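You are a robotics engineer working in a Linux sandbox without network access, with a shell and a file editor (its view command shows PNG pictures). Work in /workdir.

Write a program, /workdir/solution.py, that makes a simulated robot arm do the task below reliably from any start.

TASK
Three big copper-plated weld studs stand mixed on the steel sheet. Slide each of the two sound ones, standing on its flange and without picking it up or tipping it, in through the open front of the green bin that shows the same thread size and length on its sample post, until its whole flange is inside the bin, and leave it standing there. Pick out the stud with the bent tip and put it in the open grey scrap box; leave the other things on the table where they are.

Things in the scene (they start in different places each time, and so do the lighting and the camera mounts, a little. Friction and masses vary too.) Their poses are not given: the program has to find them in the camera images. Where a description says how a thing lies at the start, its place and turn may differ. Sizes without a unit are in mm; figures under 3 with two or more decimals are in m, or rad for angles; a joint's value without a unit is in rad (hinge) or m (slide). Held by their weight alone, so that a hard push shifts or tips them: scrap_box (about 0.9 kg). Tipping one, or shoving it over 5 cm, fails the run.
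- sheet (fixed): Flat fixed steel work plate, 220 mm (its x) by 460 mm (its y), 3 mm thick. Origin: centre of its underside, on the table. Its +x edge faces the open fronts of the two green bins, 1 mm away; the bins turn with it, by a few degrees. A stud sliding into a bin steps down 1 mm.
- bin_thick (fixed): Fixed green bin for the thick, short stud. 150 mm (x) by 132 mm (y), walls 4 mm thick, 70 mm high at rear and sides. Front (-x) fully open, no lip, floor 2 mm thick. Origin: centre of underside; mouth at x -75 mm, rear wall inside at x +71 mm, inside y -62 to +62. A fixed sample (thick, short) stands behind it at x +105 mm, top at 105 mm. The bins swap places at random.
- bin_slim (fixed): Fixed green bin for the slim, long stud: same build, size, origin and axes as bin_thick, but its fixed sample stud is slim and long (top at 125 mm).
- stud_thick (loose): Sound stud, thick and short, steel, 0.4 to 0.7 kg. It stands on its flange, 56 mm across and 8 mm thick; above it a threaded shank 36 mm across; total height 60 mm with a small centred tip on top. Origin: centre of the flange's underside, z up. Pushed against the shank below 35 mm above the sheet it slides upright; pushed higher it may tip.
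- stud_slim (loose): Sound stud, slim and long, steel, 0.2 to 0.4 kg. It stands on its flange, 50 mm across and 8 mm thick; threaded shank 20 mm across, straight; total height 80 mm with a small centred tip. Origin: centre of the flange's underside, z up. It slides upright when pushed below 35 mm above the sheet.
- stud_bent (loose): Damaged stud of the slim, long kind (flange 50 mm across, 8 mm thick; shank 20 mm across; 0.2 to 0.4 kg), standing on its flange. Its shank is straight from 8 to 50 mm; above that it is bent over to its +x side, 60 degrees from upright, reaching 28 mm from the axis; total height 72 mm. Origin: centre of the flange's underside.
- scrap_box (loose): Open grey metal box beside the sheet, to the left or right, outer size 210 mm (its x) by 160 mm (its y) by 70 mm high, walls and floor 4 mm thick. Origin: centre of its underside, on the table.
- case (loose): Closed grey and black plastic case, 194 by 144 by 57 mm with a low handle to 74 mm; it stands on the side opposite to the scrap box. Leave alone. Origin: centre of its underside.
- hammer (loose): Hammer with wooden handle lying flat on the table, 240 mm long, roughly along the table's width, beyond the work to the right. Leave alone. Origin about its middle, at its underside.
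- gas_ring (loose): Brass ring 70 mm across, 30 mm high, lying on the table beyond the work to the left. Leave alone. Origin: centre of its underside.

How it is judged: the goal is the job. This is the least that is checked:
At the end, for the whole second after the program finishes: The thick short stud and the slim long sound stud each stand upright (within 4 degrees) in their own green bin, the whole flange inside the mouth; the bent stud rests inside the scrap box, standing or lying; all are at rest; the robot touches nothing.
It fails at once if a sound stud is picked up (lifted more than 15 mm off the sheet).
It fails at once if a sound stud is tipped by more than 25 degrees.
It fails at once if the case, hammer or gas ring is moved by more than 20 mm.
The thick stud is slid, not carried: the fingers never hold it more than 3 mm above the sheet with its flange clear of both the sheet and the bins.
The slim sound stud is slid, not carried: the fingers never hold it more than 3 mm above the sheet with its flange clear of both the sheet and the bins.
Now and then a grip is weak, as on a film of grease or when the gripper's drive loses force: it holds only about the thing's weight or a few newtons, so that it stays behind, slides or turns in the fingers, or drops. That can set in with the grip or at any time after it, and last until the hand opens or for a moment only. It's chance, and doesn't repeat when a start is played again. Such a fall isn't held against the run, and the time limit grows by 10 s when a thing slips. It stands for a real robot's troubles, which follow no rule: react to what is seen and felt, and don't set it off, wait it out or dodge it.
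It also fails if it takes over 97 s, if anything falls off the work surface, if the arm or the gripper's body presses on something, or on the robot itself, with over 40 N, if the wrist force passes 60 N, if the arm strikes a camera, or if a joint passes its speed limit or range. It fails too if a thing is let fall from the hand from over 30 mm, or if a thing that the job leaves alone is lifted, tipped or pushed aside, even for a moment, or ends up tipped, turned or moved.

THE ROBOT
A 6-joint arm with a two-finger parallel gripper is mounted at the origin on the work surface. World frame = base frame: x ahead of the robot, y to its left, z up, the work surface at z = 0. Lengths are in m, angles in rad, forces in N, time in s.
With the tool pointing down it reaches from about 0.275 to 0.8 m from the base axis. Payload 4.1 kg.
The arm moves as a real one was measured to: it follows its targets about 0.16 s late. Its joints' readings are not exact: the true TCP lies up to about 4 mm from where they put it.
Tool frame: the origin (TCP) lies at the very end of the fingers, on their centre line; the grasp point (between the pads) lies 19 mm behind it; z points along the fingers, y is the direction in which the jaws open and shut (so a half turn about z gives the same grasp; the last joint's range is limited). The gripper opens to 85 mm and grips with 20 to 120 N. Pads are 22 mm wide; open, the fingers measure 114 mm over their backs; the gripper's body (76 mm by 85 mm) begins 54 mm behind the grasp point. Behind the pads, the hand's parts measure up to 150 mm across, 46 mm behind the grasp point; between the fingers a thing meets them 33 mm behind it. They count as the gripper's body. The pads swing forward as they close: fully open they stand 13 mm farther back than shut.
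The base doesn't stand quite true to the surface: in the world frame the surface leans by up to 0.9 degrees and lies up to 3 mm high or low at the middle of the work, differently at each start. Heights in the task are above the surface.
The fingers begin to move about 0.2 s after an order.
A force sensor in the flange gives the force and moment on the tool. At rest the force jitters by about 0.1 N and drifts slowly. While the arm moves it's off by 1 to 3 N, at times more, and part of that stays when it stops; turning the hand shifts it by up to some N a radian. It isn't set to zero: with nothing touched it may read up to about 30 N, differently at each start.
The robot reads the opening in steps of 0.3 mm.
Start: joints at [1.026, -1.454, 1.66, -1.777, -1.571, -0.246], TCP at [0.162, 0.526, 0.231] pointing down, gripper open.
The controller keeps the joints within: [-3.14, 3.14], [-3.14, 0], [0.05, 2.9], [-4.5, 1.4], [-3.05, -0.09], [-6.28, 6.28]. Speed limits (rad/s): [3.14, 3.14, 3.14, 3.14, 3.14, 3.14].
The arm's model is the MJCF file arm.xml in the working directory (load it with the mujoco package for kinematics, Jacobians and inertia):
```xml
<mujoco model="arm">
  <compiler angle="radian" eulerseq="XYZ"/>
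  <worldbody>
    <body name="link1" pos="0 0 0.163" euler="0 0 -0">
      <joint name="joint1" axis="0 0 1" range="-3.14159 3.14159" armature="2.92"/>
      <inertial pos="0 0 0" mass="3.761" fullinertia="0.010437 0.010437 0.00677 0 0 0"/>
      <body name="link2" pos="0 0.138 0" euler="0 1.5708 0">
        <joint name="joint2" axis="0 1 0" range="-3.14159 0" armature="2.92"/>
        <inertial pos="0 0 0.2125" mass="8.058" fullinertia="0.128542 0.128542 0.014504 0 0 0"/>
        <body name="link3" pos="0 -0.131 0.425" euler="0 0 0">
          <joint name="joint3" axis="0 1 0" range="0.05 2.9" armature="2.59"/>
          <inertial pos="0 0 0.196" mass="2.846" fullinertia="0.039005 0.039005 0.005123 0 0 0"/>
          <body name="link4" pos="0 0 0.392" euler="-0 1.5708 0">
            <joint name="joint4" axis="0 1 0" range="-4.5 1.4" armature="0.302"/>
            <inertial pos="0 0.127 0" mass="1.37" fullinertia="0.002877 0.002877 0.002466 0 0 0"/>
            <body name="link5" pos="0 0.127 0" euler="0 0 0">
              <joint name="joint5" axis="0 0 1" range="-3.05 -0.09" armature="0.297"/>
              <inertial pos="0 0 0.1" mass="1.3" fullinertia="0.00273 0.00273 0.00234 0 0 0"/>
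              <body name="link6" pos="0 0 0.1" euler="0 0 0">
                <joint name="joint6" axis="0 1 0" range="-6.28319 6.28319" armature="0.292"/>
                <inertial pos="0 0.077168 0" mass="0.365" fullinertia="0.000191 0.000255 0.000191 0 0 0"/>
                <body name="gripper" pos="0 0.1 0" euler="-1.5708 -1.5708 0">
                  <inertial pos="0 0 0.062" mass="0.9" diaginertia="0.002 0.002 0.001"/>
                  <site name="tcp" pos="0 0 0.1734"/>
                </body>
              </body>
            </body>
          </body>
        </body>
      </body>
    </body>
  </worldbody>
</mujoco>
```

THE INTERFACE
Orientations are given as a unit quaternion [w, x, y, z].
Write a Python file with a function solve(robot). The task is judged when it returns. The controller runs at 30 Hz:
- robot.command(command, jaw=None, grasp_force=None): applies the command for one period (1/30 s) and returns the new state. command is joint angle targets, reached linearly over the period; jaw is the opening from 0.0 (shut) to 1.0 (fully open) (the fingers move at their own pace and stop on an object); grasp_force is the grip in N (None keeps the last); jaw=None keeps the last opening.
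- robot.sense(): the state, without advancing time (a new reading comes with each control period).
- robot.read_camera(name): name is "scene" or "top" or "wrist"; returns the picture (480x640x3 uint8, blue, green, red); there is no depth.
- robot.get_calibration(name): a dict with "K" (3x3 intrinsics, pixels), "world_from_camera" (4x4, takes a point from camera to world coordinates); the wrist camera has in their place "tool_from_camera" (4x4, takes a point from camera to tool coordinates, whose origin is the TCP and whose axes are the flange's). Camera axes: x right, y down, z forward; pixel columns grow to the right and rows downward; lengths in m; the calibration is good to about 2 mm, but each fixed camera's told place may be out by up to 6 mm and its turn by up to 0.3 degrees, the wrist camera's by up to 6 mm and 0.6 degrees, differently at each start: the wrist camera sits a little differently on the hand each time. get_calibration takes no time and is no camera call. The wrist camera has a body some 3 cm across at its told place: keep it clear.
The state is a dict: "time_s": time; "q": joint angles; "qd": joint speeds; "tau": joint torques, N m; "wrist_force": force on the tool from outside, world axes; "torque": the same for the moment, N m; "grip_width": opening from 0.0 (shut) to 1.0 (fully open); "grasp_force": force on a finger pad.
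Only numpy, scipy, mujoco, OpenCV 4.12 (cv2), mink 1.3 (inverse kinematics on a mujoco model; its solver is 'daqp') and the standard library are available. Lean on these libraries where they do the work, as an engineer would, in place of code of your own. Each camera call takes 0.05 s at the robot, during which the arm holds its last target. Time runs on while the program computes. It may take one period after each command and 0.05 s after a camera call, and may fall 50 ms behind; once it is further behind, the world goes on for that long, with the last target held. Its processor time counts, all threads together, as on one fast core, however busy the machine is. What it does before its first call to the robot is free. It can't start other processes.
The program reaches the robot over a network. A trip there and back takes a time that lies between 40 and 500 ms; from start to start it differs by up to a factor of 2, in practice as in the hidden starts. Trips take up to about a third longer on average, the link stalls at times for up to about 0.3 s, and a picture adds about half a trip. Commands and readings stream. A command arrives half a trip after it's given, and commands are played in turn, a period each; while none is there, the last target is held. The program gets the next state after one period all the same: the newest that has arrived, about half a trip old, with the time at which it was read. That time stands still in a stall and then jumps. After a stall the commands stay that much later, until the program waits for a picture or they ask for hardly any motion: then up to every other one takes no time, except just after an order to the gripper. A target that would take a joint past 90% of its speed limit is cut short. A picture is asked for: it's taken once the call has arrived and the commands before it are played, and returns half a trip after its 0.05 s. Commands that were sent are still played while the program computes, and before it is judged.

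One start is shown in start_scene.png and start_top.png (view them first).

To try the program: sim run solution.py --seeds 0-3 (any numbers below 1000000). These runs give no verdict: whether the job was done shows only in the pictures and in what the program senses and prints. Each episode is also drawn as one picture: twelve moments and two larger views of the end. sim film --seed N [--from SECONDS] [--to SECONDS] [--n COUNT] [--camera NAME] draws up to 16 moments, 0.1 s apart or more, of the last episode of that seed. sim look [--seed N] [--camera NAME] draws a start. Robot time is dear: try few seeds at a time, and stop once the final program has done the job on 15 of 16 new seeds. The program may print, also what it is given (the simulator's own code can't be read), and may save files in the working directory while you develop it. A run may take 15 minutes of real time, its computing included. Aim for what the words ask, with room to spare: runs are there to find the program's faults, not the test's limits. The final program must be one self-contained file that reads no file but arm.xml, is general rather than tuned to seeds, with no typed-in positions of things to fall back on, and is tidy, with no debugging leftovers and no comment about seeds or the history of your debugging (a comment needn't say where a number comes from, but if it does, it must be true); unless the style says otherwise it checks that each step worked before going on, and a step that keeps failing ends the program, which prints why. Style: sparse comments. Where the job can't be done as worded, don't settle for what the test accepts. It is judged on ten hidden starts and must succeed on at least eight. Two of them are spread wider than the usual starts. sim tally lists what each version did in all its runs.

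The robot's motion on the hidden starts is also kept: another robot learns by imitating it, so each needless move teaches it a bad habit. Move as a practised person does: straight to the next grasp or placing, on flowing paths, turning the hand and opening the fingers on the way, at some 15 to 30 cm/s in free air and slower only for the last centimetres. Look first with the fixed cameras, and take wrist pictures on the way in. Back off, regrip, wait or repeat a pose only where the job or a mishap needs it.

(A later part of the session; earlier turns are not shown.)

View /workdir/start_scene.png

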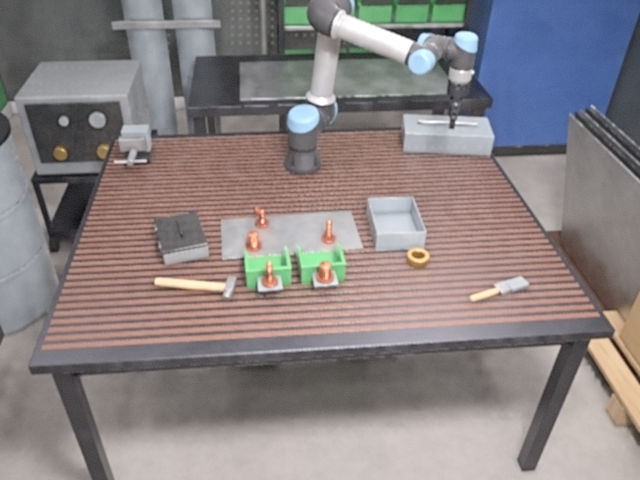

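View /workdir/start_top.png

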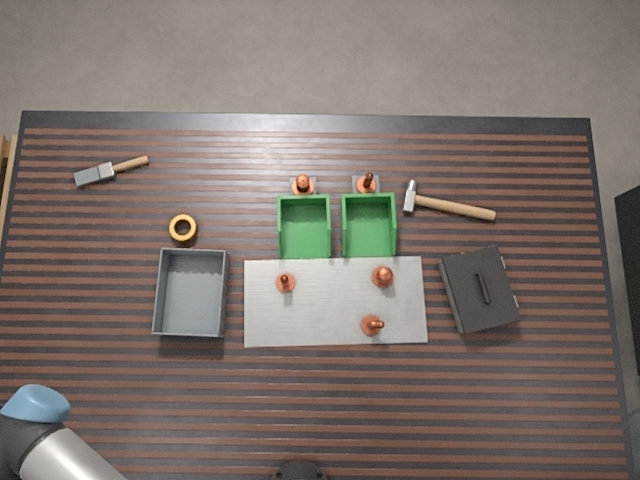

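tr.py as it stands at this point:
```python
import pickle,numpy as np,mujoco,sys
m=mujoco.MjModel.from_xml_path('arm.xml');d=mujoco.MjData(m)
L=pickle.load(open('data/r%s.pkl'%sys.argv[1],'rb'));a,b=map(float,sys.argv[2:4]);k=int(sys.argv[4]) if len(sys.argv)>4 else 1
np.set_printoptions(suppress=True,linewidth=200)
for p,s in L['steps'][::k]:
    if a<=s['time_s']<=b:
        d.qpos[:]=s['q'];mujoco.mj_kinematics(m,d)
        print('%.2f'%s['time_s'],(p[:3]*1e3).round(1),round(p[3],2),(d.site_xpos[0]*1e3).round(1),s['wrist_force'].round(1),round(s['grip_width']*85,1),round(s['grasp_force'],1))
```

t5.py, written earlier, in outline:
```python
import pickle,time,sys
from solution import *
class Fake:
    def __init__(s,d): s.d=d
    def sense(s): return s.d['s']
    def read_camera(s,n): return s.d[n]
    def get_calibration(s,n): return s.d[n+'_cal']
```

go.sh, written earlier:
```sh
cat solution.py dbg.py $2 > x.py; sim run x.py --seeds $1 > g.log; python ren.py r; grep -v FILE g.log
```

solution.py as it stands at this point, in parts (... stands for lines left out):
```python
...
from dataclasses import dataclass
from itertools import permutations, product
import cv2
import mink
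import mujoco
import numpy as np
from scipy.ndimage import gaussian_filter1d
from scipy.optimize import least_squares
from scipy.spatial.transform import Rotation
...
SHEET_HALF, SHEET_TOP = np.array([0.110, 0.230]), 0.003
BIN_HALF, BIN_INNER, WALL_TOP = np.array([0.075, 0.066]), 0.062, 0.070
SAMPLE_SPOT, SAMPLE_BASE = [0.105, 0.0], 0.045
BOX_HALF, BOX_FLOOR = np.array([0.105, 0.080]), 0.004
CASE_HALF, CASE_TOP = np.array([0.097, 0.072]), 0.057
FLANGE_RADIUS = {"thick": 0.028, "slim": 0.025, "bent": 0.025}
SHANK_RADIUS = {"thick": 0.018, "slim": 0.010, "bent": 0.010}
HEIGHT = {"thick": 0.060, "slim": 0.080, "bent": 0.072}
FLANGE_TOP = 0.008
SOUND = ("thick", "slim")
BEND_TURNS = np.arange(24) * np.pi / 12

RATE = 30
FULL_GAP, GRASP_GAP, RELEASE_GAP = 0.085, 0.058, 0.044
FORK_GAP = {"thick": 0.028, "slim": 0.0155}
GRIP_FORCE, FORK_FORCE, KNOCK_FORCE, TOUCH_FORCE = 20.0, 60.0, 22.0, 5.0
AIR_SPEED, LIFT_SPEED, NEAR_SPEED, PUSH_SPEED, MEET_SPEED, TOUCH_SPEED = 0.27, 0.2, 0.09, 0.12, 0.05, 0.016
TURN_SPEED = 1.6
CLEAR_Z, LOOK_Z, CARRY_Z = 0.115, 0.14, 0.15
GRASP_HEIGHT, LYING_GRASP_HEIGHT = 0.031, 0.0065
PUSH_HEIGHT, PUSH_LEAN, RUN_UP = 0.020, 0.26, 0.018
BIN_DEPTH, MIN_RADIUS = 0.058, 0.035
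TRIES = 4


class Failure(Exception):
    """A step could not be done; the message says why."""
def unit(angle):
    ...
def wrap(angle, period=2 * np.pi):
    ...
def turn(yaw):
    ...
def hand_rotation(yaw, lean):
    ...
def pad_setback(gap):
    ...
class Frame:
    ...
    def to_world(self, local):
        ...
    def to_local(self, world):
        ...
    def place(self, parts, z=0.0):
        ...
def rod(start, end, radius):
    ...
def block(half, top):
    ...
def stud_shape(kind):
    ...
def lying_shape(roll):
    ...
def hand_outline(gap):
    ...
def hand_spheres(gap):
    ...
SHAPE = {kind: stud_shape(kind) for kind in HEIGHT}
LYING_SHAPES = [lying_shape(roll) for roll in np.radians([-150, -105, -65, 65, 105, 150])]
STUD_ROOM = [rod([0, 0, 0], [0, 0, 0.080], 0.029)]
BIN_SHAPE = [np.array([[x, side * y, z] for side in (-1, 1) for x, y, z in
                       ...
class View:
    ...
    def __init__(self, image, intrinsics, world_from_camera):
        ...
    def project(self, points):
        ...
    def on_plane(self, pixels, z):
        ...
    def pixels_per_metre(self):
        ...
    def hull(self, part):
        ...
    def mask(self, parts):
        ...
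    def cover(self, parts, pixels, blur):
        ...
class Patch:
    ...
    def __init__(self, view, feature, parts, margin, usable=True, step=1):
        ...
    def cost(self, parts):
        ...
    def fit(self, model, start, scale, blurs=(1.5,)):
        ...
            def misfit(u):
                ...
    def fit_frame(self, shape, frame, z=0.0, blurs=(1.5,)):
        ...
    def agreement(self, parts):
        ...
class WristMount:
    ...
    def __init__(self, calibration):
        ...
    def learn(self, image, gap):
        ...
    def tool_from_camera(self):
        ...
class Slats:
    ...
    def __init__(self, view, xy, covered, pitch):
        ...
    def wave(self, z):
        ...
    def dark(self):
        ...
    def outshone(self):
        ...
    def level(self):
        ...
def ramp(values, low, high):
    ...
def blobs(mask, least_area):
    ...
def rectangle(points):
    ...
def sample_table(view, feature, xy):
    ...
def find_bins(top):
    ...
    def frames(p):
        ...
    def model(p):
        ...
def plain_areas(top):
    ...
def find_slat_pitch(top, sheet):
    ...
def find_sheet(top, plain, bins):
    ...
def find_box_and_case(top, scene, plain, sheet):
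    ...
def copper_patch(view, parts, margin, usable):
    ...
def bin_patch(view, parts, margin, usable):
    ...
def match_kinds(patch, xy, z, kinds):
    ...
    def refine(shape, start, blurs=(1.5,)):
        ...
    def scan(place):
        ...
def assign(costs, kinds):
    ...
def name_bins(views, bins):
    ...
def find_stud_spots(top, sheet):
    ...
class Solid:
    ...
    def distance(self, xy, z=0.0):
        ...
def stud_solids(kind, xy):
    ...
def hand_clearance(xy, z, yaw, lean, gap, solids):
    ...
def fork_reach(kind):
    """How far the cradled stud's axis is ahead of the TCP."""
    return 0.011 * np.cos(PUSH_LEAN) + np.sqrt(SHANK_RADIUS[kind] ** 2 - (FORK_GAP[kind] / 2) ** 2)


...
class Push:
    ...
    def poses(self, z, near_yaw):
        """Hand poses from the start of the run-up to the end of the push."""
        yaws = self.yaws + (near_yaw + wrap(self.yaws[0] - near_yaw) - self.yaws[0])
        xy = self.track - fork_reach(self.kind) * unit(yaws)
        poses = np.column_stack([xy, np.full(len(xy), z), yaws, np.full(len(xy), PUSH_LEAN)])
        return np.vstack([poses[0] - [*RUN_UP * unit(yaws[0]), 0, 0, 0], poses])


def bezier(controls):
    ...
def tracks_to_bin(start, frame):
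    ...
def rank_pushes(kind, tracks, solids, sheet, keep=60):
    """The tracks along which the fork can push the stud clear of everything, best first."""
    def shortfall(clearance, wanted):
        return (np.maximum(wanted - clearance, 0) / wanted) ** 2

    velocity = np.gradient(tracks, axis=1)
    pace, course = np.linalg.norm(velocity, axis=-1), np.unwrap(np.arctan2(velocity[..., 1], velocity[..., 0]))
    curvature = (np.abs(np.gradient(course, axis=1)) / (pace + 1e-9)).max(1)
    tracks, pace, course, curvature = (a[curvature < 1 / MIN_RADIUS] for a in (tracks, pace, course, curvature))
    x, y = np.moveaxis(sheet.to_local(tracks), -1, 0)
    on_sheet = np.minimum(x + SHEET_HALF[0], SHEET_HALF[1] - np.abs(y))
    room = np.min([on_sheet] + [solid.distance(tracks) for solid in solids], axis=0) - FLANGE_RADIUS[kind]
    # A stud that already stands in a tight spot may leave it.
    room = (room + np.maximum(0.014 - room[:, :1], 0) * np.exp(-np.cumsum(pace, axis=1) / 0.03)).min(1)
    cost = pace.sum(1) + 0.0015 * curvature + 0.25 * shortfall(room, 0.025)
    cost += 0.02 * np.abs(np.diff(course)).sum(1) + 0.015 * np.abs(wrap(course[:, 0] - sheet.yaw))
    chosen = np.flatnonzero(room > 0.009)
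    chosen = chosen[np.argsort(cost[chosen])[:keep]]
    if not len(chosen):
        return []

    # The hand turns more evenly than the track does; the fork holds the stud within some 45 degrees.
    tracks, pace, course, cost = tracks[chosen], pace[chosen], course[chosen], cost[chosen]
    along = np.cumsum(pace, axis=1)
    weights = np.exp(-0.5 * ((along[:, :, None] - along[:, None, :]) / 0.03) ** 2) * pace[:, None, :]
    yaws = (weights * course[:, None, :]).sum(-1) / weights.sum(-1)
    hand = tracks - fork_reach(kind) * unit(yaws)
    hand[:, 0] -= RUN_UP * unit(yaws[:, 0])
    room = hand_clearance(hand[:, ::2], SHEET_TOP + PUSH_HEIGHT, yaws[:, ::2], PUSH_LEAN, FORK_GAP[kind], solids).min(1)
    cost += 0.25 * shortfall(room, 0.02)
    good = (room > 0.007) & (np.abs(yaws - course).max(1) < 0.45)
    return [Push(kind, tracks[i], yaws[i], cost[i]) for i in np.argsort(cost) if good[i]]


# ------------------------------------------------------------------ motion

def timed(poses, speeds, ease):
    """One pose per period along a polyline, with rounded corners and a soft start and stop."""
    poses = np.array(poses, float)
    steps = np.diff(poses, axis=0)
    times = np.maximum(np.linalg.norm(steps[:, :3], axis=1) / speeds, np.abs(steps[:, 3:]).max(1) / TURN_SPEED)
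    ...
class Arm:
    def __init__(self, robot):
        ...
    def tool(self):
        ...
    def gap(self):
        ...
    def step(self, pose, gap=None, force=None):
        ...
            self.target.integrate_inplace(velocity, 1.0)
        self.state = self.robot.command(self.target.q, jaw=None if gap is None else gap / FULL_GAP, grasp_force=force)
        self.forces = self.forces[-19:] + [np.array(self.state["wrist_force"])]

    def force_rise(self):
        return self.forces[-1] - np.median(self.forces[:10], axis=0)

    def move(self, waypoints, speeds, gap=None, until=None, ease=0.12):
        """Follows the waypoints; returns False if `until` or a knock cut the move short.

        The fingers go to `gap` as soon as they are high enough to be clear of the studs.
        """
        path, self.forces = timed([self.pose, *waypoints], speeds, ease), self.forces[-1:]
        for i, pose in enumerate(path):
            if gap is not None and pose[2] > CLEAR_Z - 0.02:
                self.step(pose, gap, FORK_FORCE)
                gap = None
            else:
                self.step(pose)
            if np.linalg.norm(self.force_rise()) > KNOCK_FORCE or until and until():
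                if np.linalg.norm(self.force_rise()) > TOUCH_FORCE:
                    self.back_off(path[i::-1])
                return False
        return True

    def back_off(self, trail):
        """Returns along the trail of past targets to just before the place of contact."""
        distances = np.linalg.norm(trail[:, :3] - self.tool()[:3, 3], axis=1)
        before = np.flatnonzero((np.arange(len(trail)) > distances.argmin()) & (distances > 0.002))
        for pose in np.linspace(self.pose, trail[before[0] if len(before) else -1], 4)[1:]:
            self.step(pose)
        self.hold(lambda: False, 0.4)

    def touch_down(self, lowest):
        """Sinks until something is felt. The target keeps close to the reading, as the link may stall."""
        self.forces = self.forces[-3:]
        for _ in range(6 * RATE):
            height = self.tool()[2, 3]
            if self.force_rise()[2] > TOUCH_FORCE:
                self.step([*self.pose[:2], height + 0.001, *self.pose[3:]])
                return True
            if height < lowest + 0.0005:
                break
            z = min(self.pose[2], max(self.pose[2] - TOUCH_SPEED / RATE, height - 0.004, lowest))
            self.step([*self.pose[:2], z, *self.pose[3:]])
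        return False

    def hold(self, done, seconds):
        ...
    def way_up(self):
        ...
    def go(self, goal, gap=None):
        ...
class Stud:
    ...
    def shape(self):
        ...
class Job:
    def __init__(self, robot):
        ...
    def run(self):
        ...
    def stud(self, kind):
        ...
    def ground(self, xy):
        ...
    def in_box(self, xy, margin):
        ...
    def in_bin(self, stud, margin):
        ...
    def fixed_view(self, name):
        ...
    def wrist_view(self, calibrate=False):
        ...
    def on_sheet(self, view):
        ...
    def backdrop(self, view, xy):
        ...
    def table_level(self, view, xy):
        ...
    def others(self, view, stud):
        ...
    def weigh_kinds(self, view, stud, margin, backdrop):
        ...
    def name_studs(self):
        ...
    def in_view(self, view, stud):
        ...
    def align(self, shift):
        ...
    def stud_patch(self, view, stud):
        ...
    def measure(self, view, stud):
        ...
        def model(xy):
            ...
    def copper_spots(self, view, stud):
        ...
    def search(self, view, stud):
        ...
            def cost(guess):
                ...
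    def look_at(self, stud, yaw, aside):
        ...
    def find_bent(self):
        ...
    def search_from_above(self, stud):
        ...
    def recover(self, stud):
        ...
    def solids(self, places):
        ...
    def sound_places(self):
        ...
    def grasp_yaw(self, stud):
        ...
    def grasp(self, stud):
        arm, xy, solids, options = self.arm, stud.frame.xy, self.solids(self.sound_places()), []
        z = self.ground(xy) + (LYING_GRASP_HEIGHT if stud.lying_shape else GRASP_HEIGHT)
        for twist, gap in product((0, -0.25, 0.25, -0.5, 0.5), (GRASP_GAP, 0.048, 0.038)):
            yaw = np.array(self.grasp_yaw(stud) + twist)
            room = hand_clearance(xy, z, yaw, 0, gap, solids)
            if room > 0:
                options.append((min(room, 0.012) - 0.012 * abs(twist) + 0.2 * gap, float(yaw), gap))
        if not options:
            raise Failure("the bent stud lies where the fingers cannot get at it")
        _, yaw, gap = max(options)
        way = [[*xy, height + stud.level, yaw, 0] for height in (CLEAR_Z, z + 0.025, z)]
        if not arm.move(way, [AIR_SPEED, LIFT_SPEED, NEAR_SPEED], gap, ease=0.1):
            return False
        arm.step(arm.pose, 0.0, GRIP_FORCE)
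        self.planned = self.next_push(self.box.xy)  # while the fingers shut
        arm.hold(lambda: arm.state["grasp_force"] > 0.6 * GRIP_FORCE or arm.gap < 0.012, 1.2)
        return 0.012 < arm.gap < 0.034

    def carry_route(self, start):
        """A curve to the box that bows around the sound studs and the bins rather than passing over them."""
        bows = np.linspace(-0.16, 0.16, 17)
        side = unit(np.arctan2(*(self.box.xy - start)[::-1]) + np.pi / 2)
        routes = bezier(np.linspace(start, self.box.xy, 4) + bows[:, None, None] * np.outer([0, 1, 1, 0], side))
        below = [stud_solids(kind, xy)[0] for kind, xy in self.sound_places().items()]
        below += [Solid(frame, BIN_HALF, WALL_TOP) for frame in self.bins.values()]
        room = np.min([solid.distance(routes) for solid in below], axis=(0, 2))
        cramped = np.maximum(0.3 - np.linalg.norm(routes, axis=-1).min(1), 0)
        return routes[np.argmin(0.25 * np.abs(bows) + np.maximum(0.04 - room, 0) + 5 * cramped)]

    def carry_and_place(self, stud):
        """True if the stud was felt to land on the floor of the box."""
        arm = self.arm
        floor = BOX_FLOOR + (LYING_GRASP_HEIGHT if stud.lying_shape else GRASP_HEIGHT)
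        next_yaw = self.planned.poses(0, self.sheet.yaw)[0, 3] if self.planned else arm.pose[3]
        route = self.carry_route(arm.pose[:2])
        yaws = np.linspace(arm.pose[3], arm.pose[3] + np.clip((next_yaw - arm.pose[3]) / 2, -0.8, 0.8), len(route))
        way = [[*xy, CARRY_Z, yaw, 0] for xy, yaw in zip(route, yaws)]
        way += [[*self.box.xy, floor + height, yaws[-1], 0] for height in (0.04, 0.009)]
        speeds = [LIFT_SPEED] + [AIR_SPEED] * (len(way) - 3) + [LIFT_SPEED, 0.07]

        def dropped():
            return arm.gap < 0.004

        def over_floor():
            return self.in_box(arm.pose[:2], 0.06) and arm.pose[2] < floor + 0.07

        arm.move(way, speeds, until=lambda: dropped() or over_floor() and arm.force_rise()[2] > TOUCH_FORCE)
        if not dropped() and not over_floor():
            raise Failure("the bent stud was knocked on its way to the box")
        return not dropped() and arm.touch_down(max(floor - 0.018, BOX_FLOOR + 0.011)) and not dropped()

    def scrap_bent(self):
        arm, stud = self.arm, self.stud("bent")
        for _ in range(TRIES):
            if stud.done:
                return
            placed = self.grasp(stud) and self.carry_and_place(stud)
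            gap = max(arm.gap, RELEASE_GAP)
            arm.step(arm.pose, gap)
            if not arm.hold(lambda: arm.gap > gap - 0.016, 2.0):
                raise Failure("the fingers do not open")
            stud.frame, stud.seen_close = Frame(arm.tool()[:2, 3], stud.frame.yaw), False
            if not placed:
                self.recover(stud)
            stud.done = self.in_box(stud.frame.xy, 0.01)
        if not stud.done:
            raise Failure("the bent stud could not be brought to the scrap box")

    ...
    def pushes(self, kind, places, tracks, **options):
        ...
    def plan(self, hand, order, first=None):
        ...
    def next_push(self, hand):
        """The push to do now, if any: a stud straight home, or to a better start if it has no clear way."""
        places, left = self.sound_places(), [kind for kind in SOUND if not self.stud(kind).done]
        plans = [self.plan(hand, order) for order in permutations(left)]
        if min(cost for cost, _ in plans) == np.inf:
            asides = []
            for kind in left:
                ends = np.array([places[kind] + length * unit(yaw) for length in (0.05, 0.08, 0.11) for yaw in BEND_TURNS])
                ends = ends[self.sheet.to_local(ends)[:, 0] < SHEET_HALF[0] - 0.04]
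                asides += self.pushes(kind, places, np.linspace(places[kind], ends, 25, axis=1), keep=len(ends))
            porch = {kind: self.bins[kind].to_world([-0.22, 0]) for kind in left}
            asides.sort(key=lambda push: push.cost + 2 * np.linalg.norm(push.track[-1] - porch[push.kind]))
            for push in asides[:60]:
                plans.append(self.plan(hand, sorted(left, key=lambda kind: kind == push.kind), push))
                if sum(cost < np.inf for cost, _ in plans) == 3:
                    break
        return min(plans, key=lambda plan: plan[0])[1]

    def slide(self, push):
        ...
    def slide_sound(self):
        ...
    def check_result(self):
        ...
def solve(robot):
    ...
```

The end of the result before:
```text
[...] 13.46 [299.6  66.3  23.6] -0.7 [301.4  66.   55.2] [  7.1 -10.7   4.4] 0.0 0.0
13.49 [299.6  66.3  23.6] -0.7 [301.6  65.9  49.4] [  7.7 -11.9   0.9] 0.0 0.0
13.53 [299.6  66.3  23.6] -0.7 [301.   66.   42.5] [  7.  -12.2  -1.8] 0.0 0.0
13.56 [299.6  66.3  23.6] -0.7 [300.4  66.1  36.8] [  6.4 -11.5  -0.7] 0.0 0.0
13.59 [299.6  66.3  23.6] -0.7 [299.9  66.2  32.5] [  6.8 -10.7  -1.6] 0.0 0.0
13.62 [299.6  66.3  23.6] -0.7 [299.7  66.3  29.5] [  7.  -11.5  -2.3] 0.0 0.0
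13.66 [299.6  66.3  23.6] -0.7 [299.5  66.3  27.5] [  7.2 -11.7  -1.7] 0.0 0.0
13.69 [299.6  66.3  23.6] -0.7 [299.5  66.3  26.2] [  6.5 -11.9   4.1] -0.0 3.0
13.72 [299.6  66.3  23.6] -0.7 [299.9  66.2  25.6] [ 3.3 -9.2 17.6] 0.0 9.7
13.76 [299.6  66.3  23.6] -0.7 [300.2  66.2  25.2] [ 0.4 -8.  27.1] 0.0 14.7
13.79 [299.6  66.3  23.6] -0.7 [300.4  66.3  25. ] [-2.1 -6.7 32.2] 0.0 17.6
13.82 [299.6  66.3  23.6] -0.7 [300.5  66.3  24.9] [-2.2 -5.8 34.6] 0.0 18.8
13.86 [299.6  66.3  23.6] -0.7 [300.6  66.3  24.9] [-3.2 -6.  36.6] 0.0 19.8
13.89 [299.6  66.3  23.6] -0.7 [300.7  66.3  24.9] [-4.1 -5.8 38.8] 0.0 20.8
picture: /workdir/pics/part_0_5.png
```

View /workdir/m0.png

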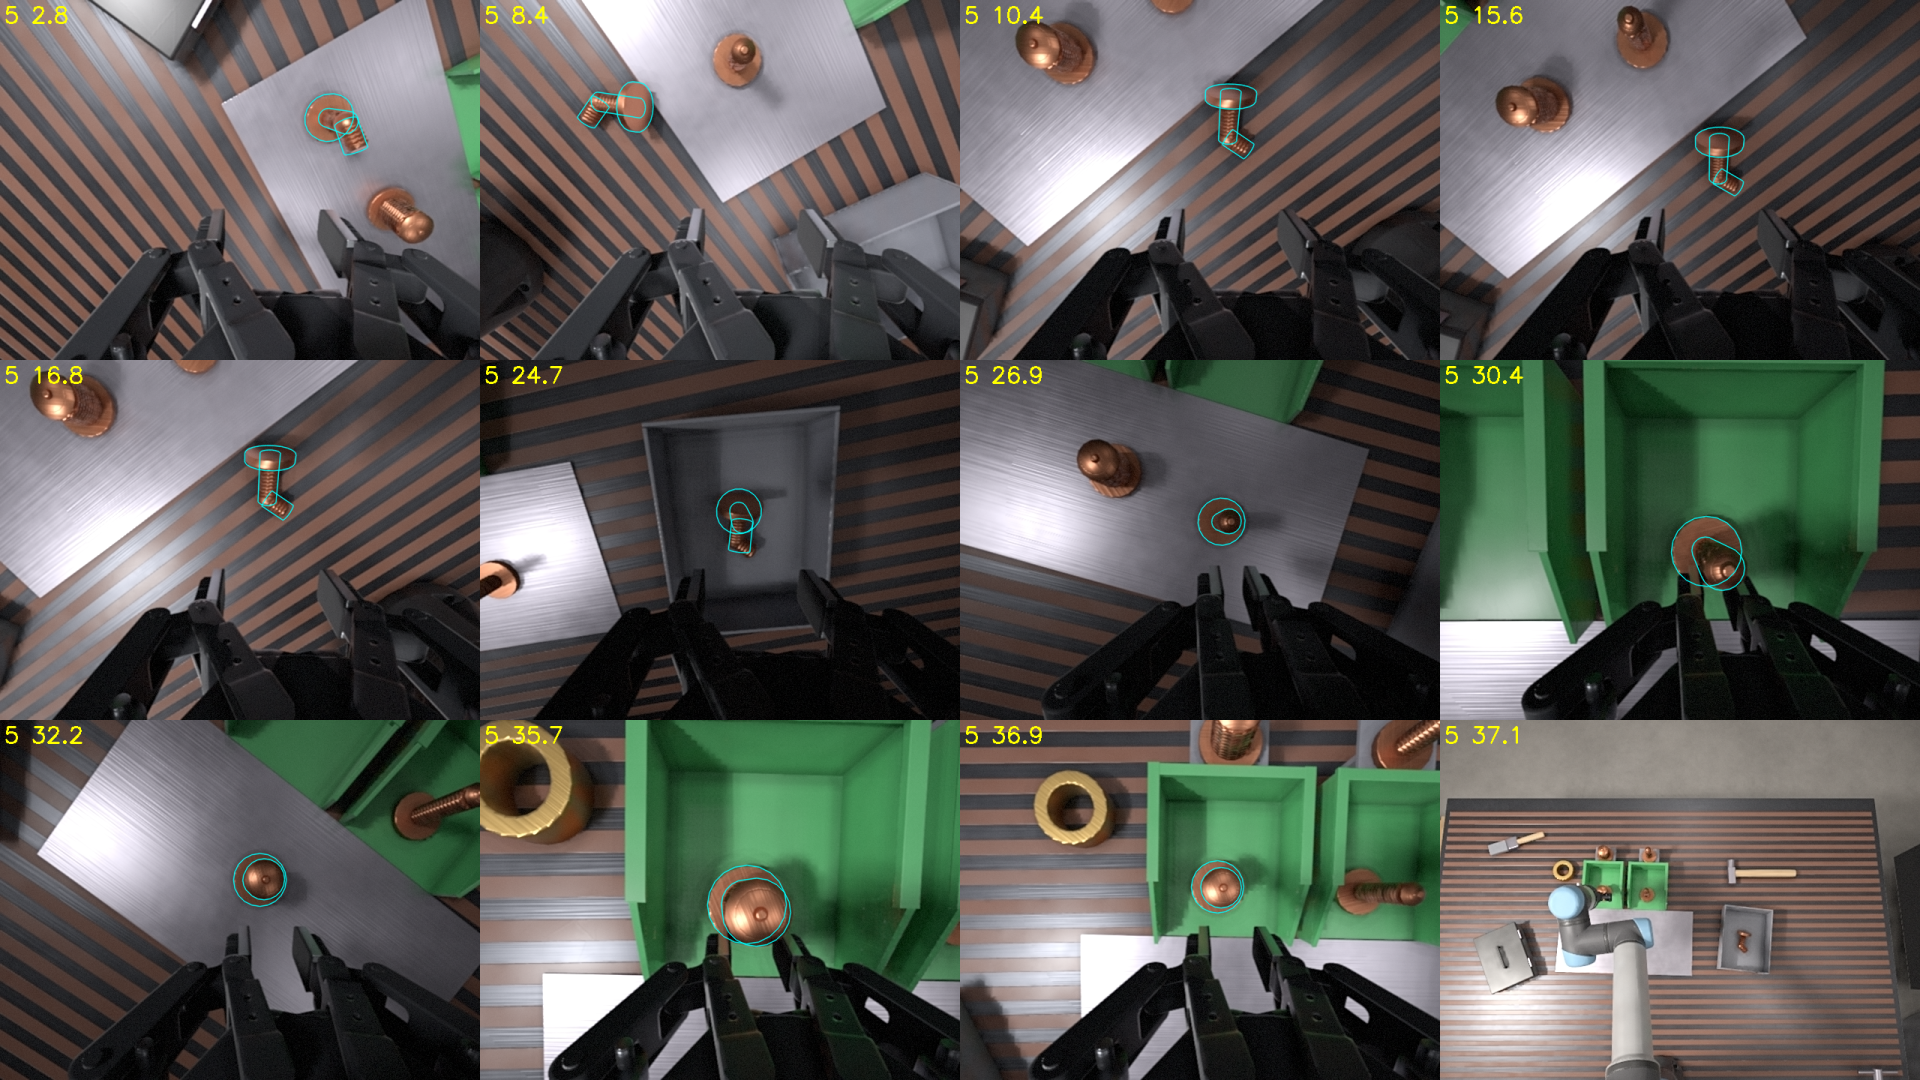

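```bash
cd /workdir; python - <<'E'
s=open('solution.py').read()
def rep(a,b):
    global s
    assert s.count(a)==1,(s.count(a),a);s=s.replace(a,b)
rep('''    def move(self, waypoints, speeds, gap=None, until=None, ease=0.12):
        """Follows the waypoints; returns False if `until` or a knock cut the move short.
''','''    def move(self, waypoints, speeds, gap=None, until=None, landing=None, ease=0.12):
        """Follows the waypoints; False if cut short by `until`, a knock, or a touch from below while `landing`.
''')
rep('''            if np.linalg.norm(self.force_rise()) > KNOCK_FORCE or until and until():
                if np.linalg.norm(self.force_rise()) > TOUCH_FORCE:
                    self.back_off(path[i::-1])
                return False
''','''            if until and until():
                return False
            rise = self.force_rise()
            if np.linalg.norm(rise) > KNOCK_FORCE or landing and landing() and rise[2] > TOUCH_FORCE:
                self.back_off(path[i::-1])
                return False
''')
rep('''        """Returns along the trail of past targets to just before the place of contact."""
        distances = np.linalg.norm(trail[:, :3] - self.tool()[:3, 3], axis=1)
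        before = np.flatnonzero((np.arange(len(trail)) > distances.argmin()) & (distances > 0.002))
        for pose in np.linspace(self.pose, trail[before[0] if len(before) else -1], 4)[1:]:
            self.step(pose)
''','''        """Returns along the trail of past targets to just before the place of contact, but never downwards."""
        here = self.tool()[:3, 3]
        distances = np.linalg.norm(trail[:, :3] - here, axis=1)
        before = np.flatnonzero((np.arange(len(trail)) > distances.argmin()) & (distances > 0.002))
        goal = trail[before[0] if len(before) else -1].copy()
        goal[2] = max(goal[2], here[2], self.pose[2])
        for pose in np.linspace(self.pose, goal, 3)[1:]:
            self.step(pose)
''')
rep("arm.move(way, speeds, until=lambda: dropped() or over_floor() and arm.force_rise()[2] > TOUCH_FORCE)","arm.move(way, speeds, until=dropped, landing=over_floor)")
rep("return self.in_box(arm.pose[:2], 0.06) and arm.pose[2] < floor + 0.07","return self.in_box(arm.pose[:2], 0.06) and arm.pose[2] < floor + 0.06")
open('solution.py','w').write(s)
E
cat > inj2.py <<'E'

_g=Job.grasp
def g2(self,stud):
    global GRASP_HEIGHT
    GRASP_HEIGHT=0.053
    try: return _g(self,stud)
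    finally: GRASP_HEIGHT=0.031
Job.grasp=g2
E
bash go.sh 18-19 inj2.py
```

```text
seed 18: stopped at 10.81 s: the force at the wrist passed 60 N (10.81 s, 0.7 s of it while the program computed)
  peaks (forces smoothed over 0.04 s; joint_speed as a share of its limit): {'wrist_N': 61.66, 'joint_speed': 0.24}
  printed:
    0.00 named [('thick', [564.0, -128.0]), ('bent', [471.0, 82.0]), ('slim', [586.0, 43.0])] lead 0.8 bend 255
    3.73 named [('thick', [565.0, -128.0]), ('slim', [471.0, 82.0]), ('bent', [586.0, 43.0])] lead 53.1 bend 240
    3.73 measure slim True shift [-0.  0.] agree 0.92 bin [-238.  192.]
    5.08 named [('thick', [564.0, -125.0]), ('slim', [470.0, 85.0]), ('bent', [585.0, 46.0])] lead 288.4 bend 225
    5.08 measure slim True shift [ 2.1 -0.7] agree 0.95 bin [-236.  192.]
    5.08 measure bent True shift [2.2 0.2] agree 0.87 bin 
    7.12 grasp True 17.3 top_err [-1.   2.7]
seed 19: ran (25.86 s, 0.62 s of it while the program computed)
  peaks (forces smoothed over 0.04 s; joint_speed as a share of its limit): {'wrist_N': 46.01, 'joint_speed': 0.48}
  printed:
    0.00 named [('thick', [453.0, 34.0]), ('bent', [410.0, -141.0]), ('slim', [513.0, 92.0])] lead 0.9 bend 135
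    3.57 named [('thick', [453.0, 34.0]), ('slim', [410.0, -141.0]), ('bent', [513.0, 93.0])] lead 64.8 bend 135
    3.57 measure bent True shift [0.1 0. ] agree 0.91 bin 
    6.13 grasp True 18.1 top_err [-0.3 -1.2]
    9.37 halt [0.4341 0.39   0.0626 0.0017 0.    ] [ 0.9  0.5 -4.7]
    10.10 touch True 56.3
    10.10 placed True
    13.02 measure thick True shift [-0.3 -0.9] agree 0.97 bin [-178.  -85.]
    16.69 measure thick True shift [0.6 0.1] agree 0.92 bin [-16.   0.]
    19.18 measure slim True shift [-1.4 -1.9] agree 0.97 bin [-209. -105.]
    23.02 measure slim True shift [1.  0.7] agree 0.91 bin [-16.   1.]
    24.34 measure slim True shift [0.6 0.2] agree 0.89 bin [-15.   1.]
    done: both sound studs stand in their bins and the bent one is in the scrap box
seed 18 drawn, picture: /workdir/pics/film_48_18.png
seed 19 drawn, picture: /workdir/pics/film_48_19.png
2 run
```

```bash
cd /workdir; python - <<'E'
s=open('solution.py').read()
def rep(a,b):
    global s
    assert s.count(a)==1,(s.count(a),a);s=s.replace(a,b)
rep('''until=None, landing=None, ease=0.12):
        """Follows the waypoints; False if cut short by `until`, a knock, or a touch from below while `landing`.
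''','''until=None, ease=0.12):
        """Follows the waypoints; False if `until` or a knock cut the move short.
''')
rep('''            rise = self.force_rise()
            if np.linalg.norm(rise) > KNOCK_FORCE or landing and landing() and rise[2] > TOUCH_FORCE:
''','''            if np.linalg.norm(self.force_rise()) > KNOCK_FORCE:
''')
rep("def touch_down(self, lowest):","def touch_down(self, expected, lowest):")
rep('''            z = min(self.pose[2], max(self.pose[2] - TOUCH_SPEED / RATE, height - 0.004, lowest))''','''            speed = np.interp(self.pose[2] - expected, [0.005, 0.012], TOUCH_SPEEDS)
            z = min(self.pose[2], max(self.pose[2] - speed / RATE, height - 0.26 * speed, lowest))''')
rep('''MEET_SPEED, TOUCH_SPEED = 0.27, 0.2, 0.09, 0.12, 0.05, 0.016
TURN_SPEED = 1.6''','''MEET_SPEED = 0.27, 0.2, 0.09, 0.12, 0.05
TOUCH_SPEEDS, TURN_SPEED = (0.016, 0.028), 1.6''')
a=s.index("        way = [[*xy, CARRY_Z, yaw, 0]");b=s.index("    def scrap_bent")
s=s[:a]+'''        way = [[*xy, CARRY_Z, yaw, 0] for xy, yaw in zip(route, yaws)]
        # The slow part starts early, as a stud that has slid in the fingers hangs lower.
        way.append([*self.box.xy, floor + (0.016 if stud.lying_shape else 0.03), yaws[-1], 0])

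        def dropped():
            return arm.gap < 0.004

        arm.move(way, [LIFT_SPEED] + [AIR_SPEED] * (len(way) - 2) + [LIFT_SPEED], until=dropped)
        if dropped():
            return False
        if not self.in_box(arm.pose[:2], 0.06) or arm.pose[2] > floor + 0.06:
            raise Failure("the bent stud was knocked on its way to the box")
        return arm.touch_down(floor, max(floor - 0.018, BOX_FLOOR + 0.011)) and not dropped()

'''+s[b:]
open('solution.py','w').write(s)
E
bash go.sh 18-19 inj2.py; python tr.py 18 9.9 11.6 2
```

```text
seed 18: ran (26.32 s, 0.42 s of it while the program computed)
  peaks (forces smoothed over 0.04 s; joint_speed as a share of its limit): {'wrist_N': 35.79, 'joint_speed': 0.57}
  printed:
    0.00 named [('thick', [564.0, -128.0]), ('bent', [471.0, 82.0]), ('slim', [586.0, 43.0])] lead 1.4 bend 195
    3.23 named [('thick', [565.0, -128.0]), ('slim', [471.0, 82.0]), ('bent', [586.0, 43.0])] lead 72.2 bend 240
    3.23 measure slim True shift [-0.  0.] agree 0.92 bin [-238.  192.]
    4.65 named [('thick', [567.0, -126.0]), ('slim', [473.0, 84.0]), ('bent', [588.0, 45.0])] lead 282.5 bend 225
    4.65 measure slim True shift [-1.1 -0.9] agree 0.95 bin [-239.  191.]
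    4.65 measure bent True shift [-0.5  0.9] agree 0.88 bin 
    6.67 grasp True 17.3 top_err [1.7 2. ]
    10.61 touch True 55.7
    10.61 placed True
    12.94 measure thick True shift [-0.8 -0.3] agree 0.97 bin [-132. -185.]
    17.10 measure thick True shift [-0.4  0.7] agree 0.91 bin [-17.   1.]
    19.06 measure slim True shift [-1.3 -2.4] agree 0.97 bin [-241.  189.]
    23.58 measure slim True shift [-0.2  0.1] agree 0.91 bin [-17.   0.]
    24.83 measure slim True shift [0.6 0.4] agree 0.89 bin [-17.   1.]
    done: both sound studs stand in their bins and the bent one is in the scrap box
seed 19: ran (24.94 s, 0.47 s of it while the program computed)
  peaks (forces smoothed over 0.04 s; joint_speed as a share of its limit): {'wrist_N': 38.47, 'joint_speed': 0.48}
  printed:
    0.00 named [('thick', [453.0, 34.0]), ('bent', [410.0, -141.0]), ('slim', [513.0, 92.0])] lead 0.7 bend 135
    3.47 named [('thick', [453.0, 34.0]), ('slim', [410.0, -141.0]), ('bent', [513.0, 93.0])] lead 66.1 bend 135
    3.47 measure bent True shift [0.1 0. ] agree 0.91 bin 
    5.97 grasp True 18.1 top_err [-0.4 -1. ]
    9.13 touch True 59.0
    9.13 placed True
    12.05 measure thick True shift [-0.3 -1. ] agree 0.96 bin [-178.  -85.]
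    15.72 measure thick True shift [0.6 0.3] agree 0.92 bin [-16.   0.]
    18.26 measure slim True shift [-1.3 -2.1] agree 0.97 bin [-209. -105.]
    22.11 measure slim True shift [1.  0.7] agree 0.91 bin [-16.   1.]
    23.43 measure slim True shift [0.6 0.3] agree 0.89 bin [-15.   1.]
    done: both sound studs stand in their bins and the bent one is in the scrap box
seed 18 drawn, picture: /workdir/pics/film_50_18.png
seed 19 drawn, picture: /workdir/pics/film_50_19.png
2 run
9.94 [ 511.9 -405.1   65. ] 1.13 [ 511.6 -404.8   72.6] [-2.2 -5.  -2.5] 17.3 19.3
10.01 [ 511.9 -405.1   64.1] 1.13 [ 511.7 -404.8   68.7] [-2.2 -4.9 -2.8] 17.3 19.3
10.07 [ 511.9 -405.1   62.2] 1.13 [ 511.7 -404.8   66.5] [-3.  -5.2 -2.3] 17.3 19.3
10.14 [ 511.9 -405.1   60.3] 1.13 [ 511.7 -404.9   65.3] [-3.2 -4.9 -1.9] 17.3 19.3
10.21 [ 511.9 -405.1   58.5] 1.13 [ 511.8 -404.9   64.1] [-3.  -5.3 -2.1] 17.3 19.3
10.28 [ 511.9 -405.1   56.6] 1.13 [ 511.8 -404.9   62.6] [-3.3 -5.1 -2.5] 17.3 19.3
10.34 [ 511.9 -405.1   54.7] 1.13 [ 511.8 -404.9   60.9] [-3.1 -4.7 -2.4] 17.3 19.3
10.41 [ 511.9 -405.1   52.9] 1.13 [ 511.7 -404.9   59.1] [-3.3 -5.4 -2.3] 17.3 19.3
10.47 [ 511.9 -405.1   51. ] 1.13 [ 511.7 -404.9   57.2] [-2.5 -4.8 -3.1] 17.3 19.3
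10.54 [ 511.9 -405.1   49.1] 1.13 [ 511.7 -404.9   55.4] [-3.2 -3.7  0.4] 17.3 19.9
10.61 [ 511.9 -405.1   55.7] 1.13 [ 512.1 -405.3   54.5] [-6.2 -0.8 20.2] 17.3 23.2
10.68 [ 511.9 -405.1   55.7] 1.13 [ 512.6 -405.9   54. ] [-8.7  1.9 35.2] 17.3 23.8
10.74 [ 511.9 -405.1   55.7] 1.13 [ 512.8 -406.2   54.1] [-7.   0.3 26.9] 17.3 22.5
10.81 [ 511.9 -405.1   55.7] 1.13 [ 512.5 -405.9   54.8] [-1.5 -6.   4.8] 17.3 20.7
10.88 [ 511.9 -405.1   55.7] 1.13 [ 512.1 -405.4   55.1] [-2.5 -5.4  0.4] 17.3 19.8
10.94 [ 511.9 -405.1   55.7] 1.13 [ 511.9 -405.1   55.2] [-2.7 -4.6  0.6] 23.1 0.0
11.01 [ 511.9 -405.1   55.7] 1.13 [ 511.9 -405.1   55.5] [-2.8 -5.5  0.6] 33.1 0.0
11.07 [ 511.9 -405.1   56.1] 1.13 [ 511.9 -405.1   55.6] [-2.7 -5.1  0.5] 42.6 0.0
11.14 [ 511.9 -405.1   57.5] 1.13 [ 511.9 -405.1   55.7] [-2.5 -4.9  0.5] 43.9 0.0
11.21 [ 511.9 -405.1   61.2] 1.13 [ 511.9 -405.1   55.8] [-2.4 -5.1  0.8] 43.9 0.0
11.28 [ 511.9 -404.9   68.2] 1.13 [ 511.8 -405.1   56.2] [-2.4 -5.3  0.3] 43.9 0.0
11.34 [ 512.1 -403.9   78.3] 1.13 [ 511.8 -405.    57.5] [-2.9 -5.1 -0.2] 43.9 0.0
11.41 [ 512.7 -401.    89.9] 1.13 [ 511.8 -404.9   60.6] [-3.7 -5.2 -0.6] 43.9 0.0
11.47 [ 514.  -395.1  100.5] 1.14 [ 511.9 -404.6   66.3] [-3.1 -4.5 -0.4] 43.9 0.0
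11.54 [ 516.1 -385.3  108.2] 1.16 [ 512.1 -403.7   74.6] [-2.9 -4.1  0.3] 43.9 0.0
```

```bash
cd /workdir; cat > t10.py <<'E'
from t5 import *
rng=np.random.default_rng(int(sys.argv[1]));j=load(0);bad=0;n3=0;tm=[];rs=[]
for it in range(130):
    j.sheet=Frame(np.array([rng.uniform(.40,.54),rng.uniform(-.15,.15)]),rng.uniform(-.11,.11))
    ys=[-rng.uniform(.07,.095),rng.uniform(.07,.095)];rng.shuffle(ys)
    j.bins={k:Frame(j.sheet.to_world([.186,y]),j.sheet.yaw) for k,y in zip(SOUND,ys)}
    s=rng.choice([-1,1]);j.box=Frame(j.sheet.to_world([rng.uniform(-.06,.04),s*rng.uniform(.34,.41)]),j.sheet.yaw+rng.uniform(-.15,.15));j.case=Frame(j.sheet.to_world([rng.uniform(-.15,.08),-s*rng.uniform(.335,.42)]),j.sheet.yaw+rng.uniform(-.25,.25))
    while 1:
        P=rng.uniform([-.072,-.195],[.072,.195],(3,2))
        if min(np.linalg.norm(P[a]-P[a-1]) for a in range(3))>.085:break
    for st,p in zip(j.studs,P): st.frame=Frame(j.sheet.to_world(p),rng.uniform(0,6.3));st.done=False
    b=j.stud('bent');room=max(hand_clearance(b.frame.xy,.034,np.array(b.frame.yaw+t),0,g,j.solids(j.sound_places())) for t in(0,) for g in(.058,.048))
    if room<.005: print('grasp room',room.round(4))
    hand=j.box.xy;seq=[]
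    for n in range(6):
        t=time.time();p=j.next_push(hand);tm.append(time.time()-t)
        if p is None: break
        q=p.poses(0,0);rs.append(np.linalg.norm(q[:,:2]-.07*unit(q[:,3]),axis=1).min())
        st=j.stud(p.kind);st.frame.xy=hand=p.track[-1];st.done=j.in_bin(st,.012);seq.append(p.kind)
        if all(j.stud(k).done for k in SOUND):break
    if not all(j.stud(k).done for k in SOUND): bad+=1;print('FAIL',[(st.kind,p.round(3).tolist()) for st,p in zip(j.studs,P)],np.round(ys,3),seq)
    if len(seq)>3: print('long',seq)
    n3+=len(seq)>2
print('bad',bad,'aside',n3,'time',np.percentile(tm,[50,95,100]).round(2),'wrist r',np.percentile(rs,[0,2,10]).round(3))
E
for k in 1 2 3; do OMP_NUM_THREADS=1 python t10.py $k > o$k.log & done; wait; cat o?.log
cat > e2.py <<'E'

def solve(robot):
    arm=Arm(robot);arm.go([.34,0,.13,0,.26],.016)
    for x in (.32,.30,.28,.26):
        for z in (.115,.023,.115):
            ok=arm.move([[x,0,z,0,.26]],.1);arm.hold(lambda:False,.3);print(x,z,ok,((arm.tool()[:3,3]-arm.pose[:3])*1e3).round(1),arm.state['q'].round(2),arm.state['tau'].round(1))
E
cat solution.py e2.py > x.py; sim run x.py --seeds 21
```

```text
FAIL [('thick', [0.065, -0.005]), ('slim', [-0.064, 0.132]), ('bent', [0.035, 0.184])] [ 0.091 -0.094] []
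FAIL [('thick', [0.065, -0.019]), ('slim', [-0.042, 0.029]), ('bent', [-0.026, -0.15])] [ 0.088 -0.091] []
grasp room 0.0006
bad 2 aside 8 time [0.09 0.26 3.9 ] wrist r [0.25  0.273 0.32 ]
FAIL [('thick', [0.072, 0.025]), ('slim', [-0.044, -0.174]), ('bent', [-0.024, 0.096])] [ 0.093 -0.07 ] []
FAIL [('thick', [0.072, 0.107]), ('slim', [-0.053, -0.193]), ('bent', [0.047, -0.09])] [-0.082  0.082] []
grasp room 0.0032
FAIL [('thick', [0.041, -0.187]), ('slim', [-0.038, -0.152]), ('bent', [-0.059, 0.138])] [-0.092  0.071] []
bad 3 aside 5 time [0.1  0.25 1.91] wrist r [0.26  0.298 0.331]
FAIL [('thick', [0.016, 0.051]), ('slim', [0.069, -0.016]), ('bent', [0.019, -0.089])] [-0.09   0.086] []
bad 1 aside 6 time [0.1  0.25 2.39] wrist r [0.252 0.278 0.348]
seed 21: stopped at 14.43 s: the arm or the gripper's body pressed on something with over 40 N (14.43 s)
  peaks (forces smoothed over 0.04 s; joint_speed as a share of its limit): {'wrist_N': 2.36, 'joint_speed': 0.31}
  printed:
    0.32 0.115 True [ 0.1 -0.   0. ] [-0.57 -2.2   2.59 -2.18 -1.43 -0.55] [ -0.1   5.1 -22.   -2.8   0.2  -0. ]
    0.32 0.023 True [-0.   0.   0.1] [-0.57 -1.91  2.77 -2.66 -1.43 -0.55] [ -0.1  -0.9 -16.4  -2.8   0.2  -0. ]
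    0.32 0.115 True [ 0.  -0.  -0.1] [-0.57 -2.2   2.59 -2.19 -1.43 -0.55] [ -0.2   5.1 -21.9  -2.8   0.2   0. ]
    0.3 0.115 True [ 0.1 -0.   0. ] [-0.62 -2.3   2.62 -2.1  -1.42 -0.61] [ -0.1   8.4 -22.5  -2.8   0.3   0. ]
    0.3 0.023 True [-0.   0.   0.1] [-0.62 -2.03  2.82 -2.57 -1.42 -0.61] [ -0.1   2.8 -17.6  -2.8   0.3   0. ]
    0.3 0.115 True [ 0.  -0.  -0.1] [-0.62 -2.3   2.62 -2.1  -1.42 -0.61] [ -0.2   8.2 -22.4  -2.8   0.2  -0. ]
    0.28 0.115 True [ 0.1 -0.   0. ] [-0.69 -2.42  2.64 -1.99 -1.41 -0.68] [ -0.1  11.6 -23.   -2.8   0.3   0. ]
seed 21 drawn, picture: /workdir/pics/film_51_21.png
1 run
```

```bash
cd /workdir; python - <<'E'
s=open('solution.py').read()
def rep(a,b):
    global s
    assert s.count(a)==1,(s.count(a),a);s=s.replace(a,b)
rep('''PUSH_HEIGHT, PUSH_LEAN, RUN_UP = 0.020, 0.26, 0.018''','''PUSH_HEIGHT, RUN_UP = 0.020, 0.018
HAND_LENGTH, NEAREST_WRIST = 0.273, 0.24''')
rep('''FORK_GAP = {"thick": 0.028, "slim": 0.0155}
''','''FORK_GAP = {"thick": 0.028, "slim": 0.0155}
FORK_LEAN = {"thick": 0.12, "slim": 0.26}  # keeps the knuckles behind the top of the shank
''')
rep("0.011 * np.cos(PUSH_LEAN)","0.011 * np.cos(FORK_LEAN[kind])")
rep("np.full(len(xy), PUSH_LEAN)","np.full(len(xy), FORK_LEAN[self.kind])")
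rep("keep=60","keep=40")
a=s.index("    # The hand turns more evenly");b=s.index("# ------------------------------------------------------------------ motion")
s=s[:a]+'''    # The fork holds the stud within some 45 degrees, so the hand may start askew and turn more evenly than the track.
    chosen, skew = np.repeat(chosen, 3), np.tile([0, -0.38, 0.38], len(chosen))
    tracks, pace, course, cost = tracks[chosen], pace[chosen], course[chosen], cost[chosen] + 0.12 * np.abs(skew)
    along = np.cumsum(pace, axis=1)
    weights = np.exp(-0.5 * ((along[:, :, None] - along[:, None, :]) / 0.03) ** 2) * pace[:, None, :]
    yaws = (weights * course[:, None, :]).sum(-1) / weights.sum(-1) + skew[:, None] * np.exp(-(along / 0.08) ** 2)
    hand, lean = tracks - fork_reach(kind) * unit(yaws), FORK_LEAN[kind]
    hand[:, 0] -= RUN_UP * unit(yaws[:, 0])
    room = hand_clearance(hand[:, ::2], SHEET_TOP + PUSH_HEIGHT, yaws[:, ::2], lean, FORK_GAP[kind], solids).min(1)
    unfolded = np.linalg.norm(hand - HAND_LENGTH * np.sin(lean) * unit(yaws), axis=-1).min(1) - NEAREST_WRIST
    cost += 0.25 * shortfall(room, 0.02) + 0.1 * shortfall(unfolded, 0.03)
    good = (room > 0.005) & (unfolded > 0) & (np.abs(yaws - course).max(1) < 0.45)
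    return [Push(kind, tracks[i], yaws[i], cost[i]) for i in np.argsort(cost) if good[i]]


'''+s[b:]
rep("if room > 0:","if room > 0 and np.linalg.norm(xy) > NEAREST_WRIST:")
rep("np.maximum(0.3 - np.linalg.norm(routes, axis=-1).min(1), 0)","np.maximum(0.35 - np.linalg.norm(routes, axis=-1).min(1), 0)")
rep("np.maximum(0.04 - room, 0) + 5 * cramped","np.maximum(0.04 - room, 0) + cramped")
rep('''keep=len(ends))
            porch''','''keep=len(ends))
            asides = list({(push.kind, *push.track[-1]): push for push in asides[::-1]}.values())
            porch''')
rep("for push in asides[:60]:","for push in asides[:40]:")
open('solution.py','w').write(s)
E
sed -i 's/-.07\*unit(q\[:,3\])/-.273*np.sin(q[:,4:])*unit(q[:,3])/' t10.py
for k in 1 2 3 4; do OMP_NUM_THREADS=1 python t10.py $k > o$k.log & done; wait; cat o?.log
```

```text
grasp room 0.0006
bad 0 aside 4 time [0.14 0.36 1.38] wrist r [0.249 0.275 0.337]
FAIL [('thick', [0.072, 0.025]), ('slim', [-0.044, -0.174]), ('bent', [-0.024, 0.096])] [ 0.093 -0.07 ] []
grasp room 0.0032
bad 1 aside 3 time [0.13 0.32 1.78] wrist r [0.274 0.302 0.344]
FAIL [('thick', [0.072, -0.139]), ('slim', [0.005, 0.149]), ('bent', [-0.064, 0.034])] [-0.08   0.088] []
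FAIL [('thick', [-0.023, 0.141]), ('slim', [0.015, -0.192]), ('bent', [-0.034, 0.043])] [-0.073  0.092] []
bad 2 aside 1 time [0.13 0.27 2.66] wrist r [0.262 0.301 0.361]
grasp room 0.0034
FAIL [('thick', [0.071, -0.013]), ('slim', [0.057, -0.172]), ('bent', [-0.031, 0.023])] [ 0.072 -0.081] []
FAIL [('thick', [0.07, -0.006]), ('slim', [0.046, -0.165]), ('bent', [-0.025, -0.112])] [-0.095  0.073] []
grasp room 0.0034
grasp room 0.0038
bad 2 aside 0 time [0.13 0.29 1.43] wrist r [0.257 0.311 0.359]
```

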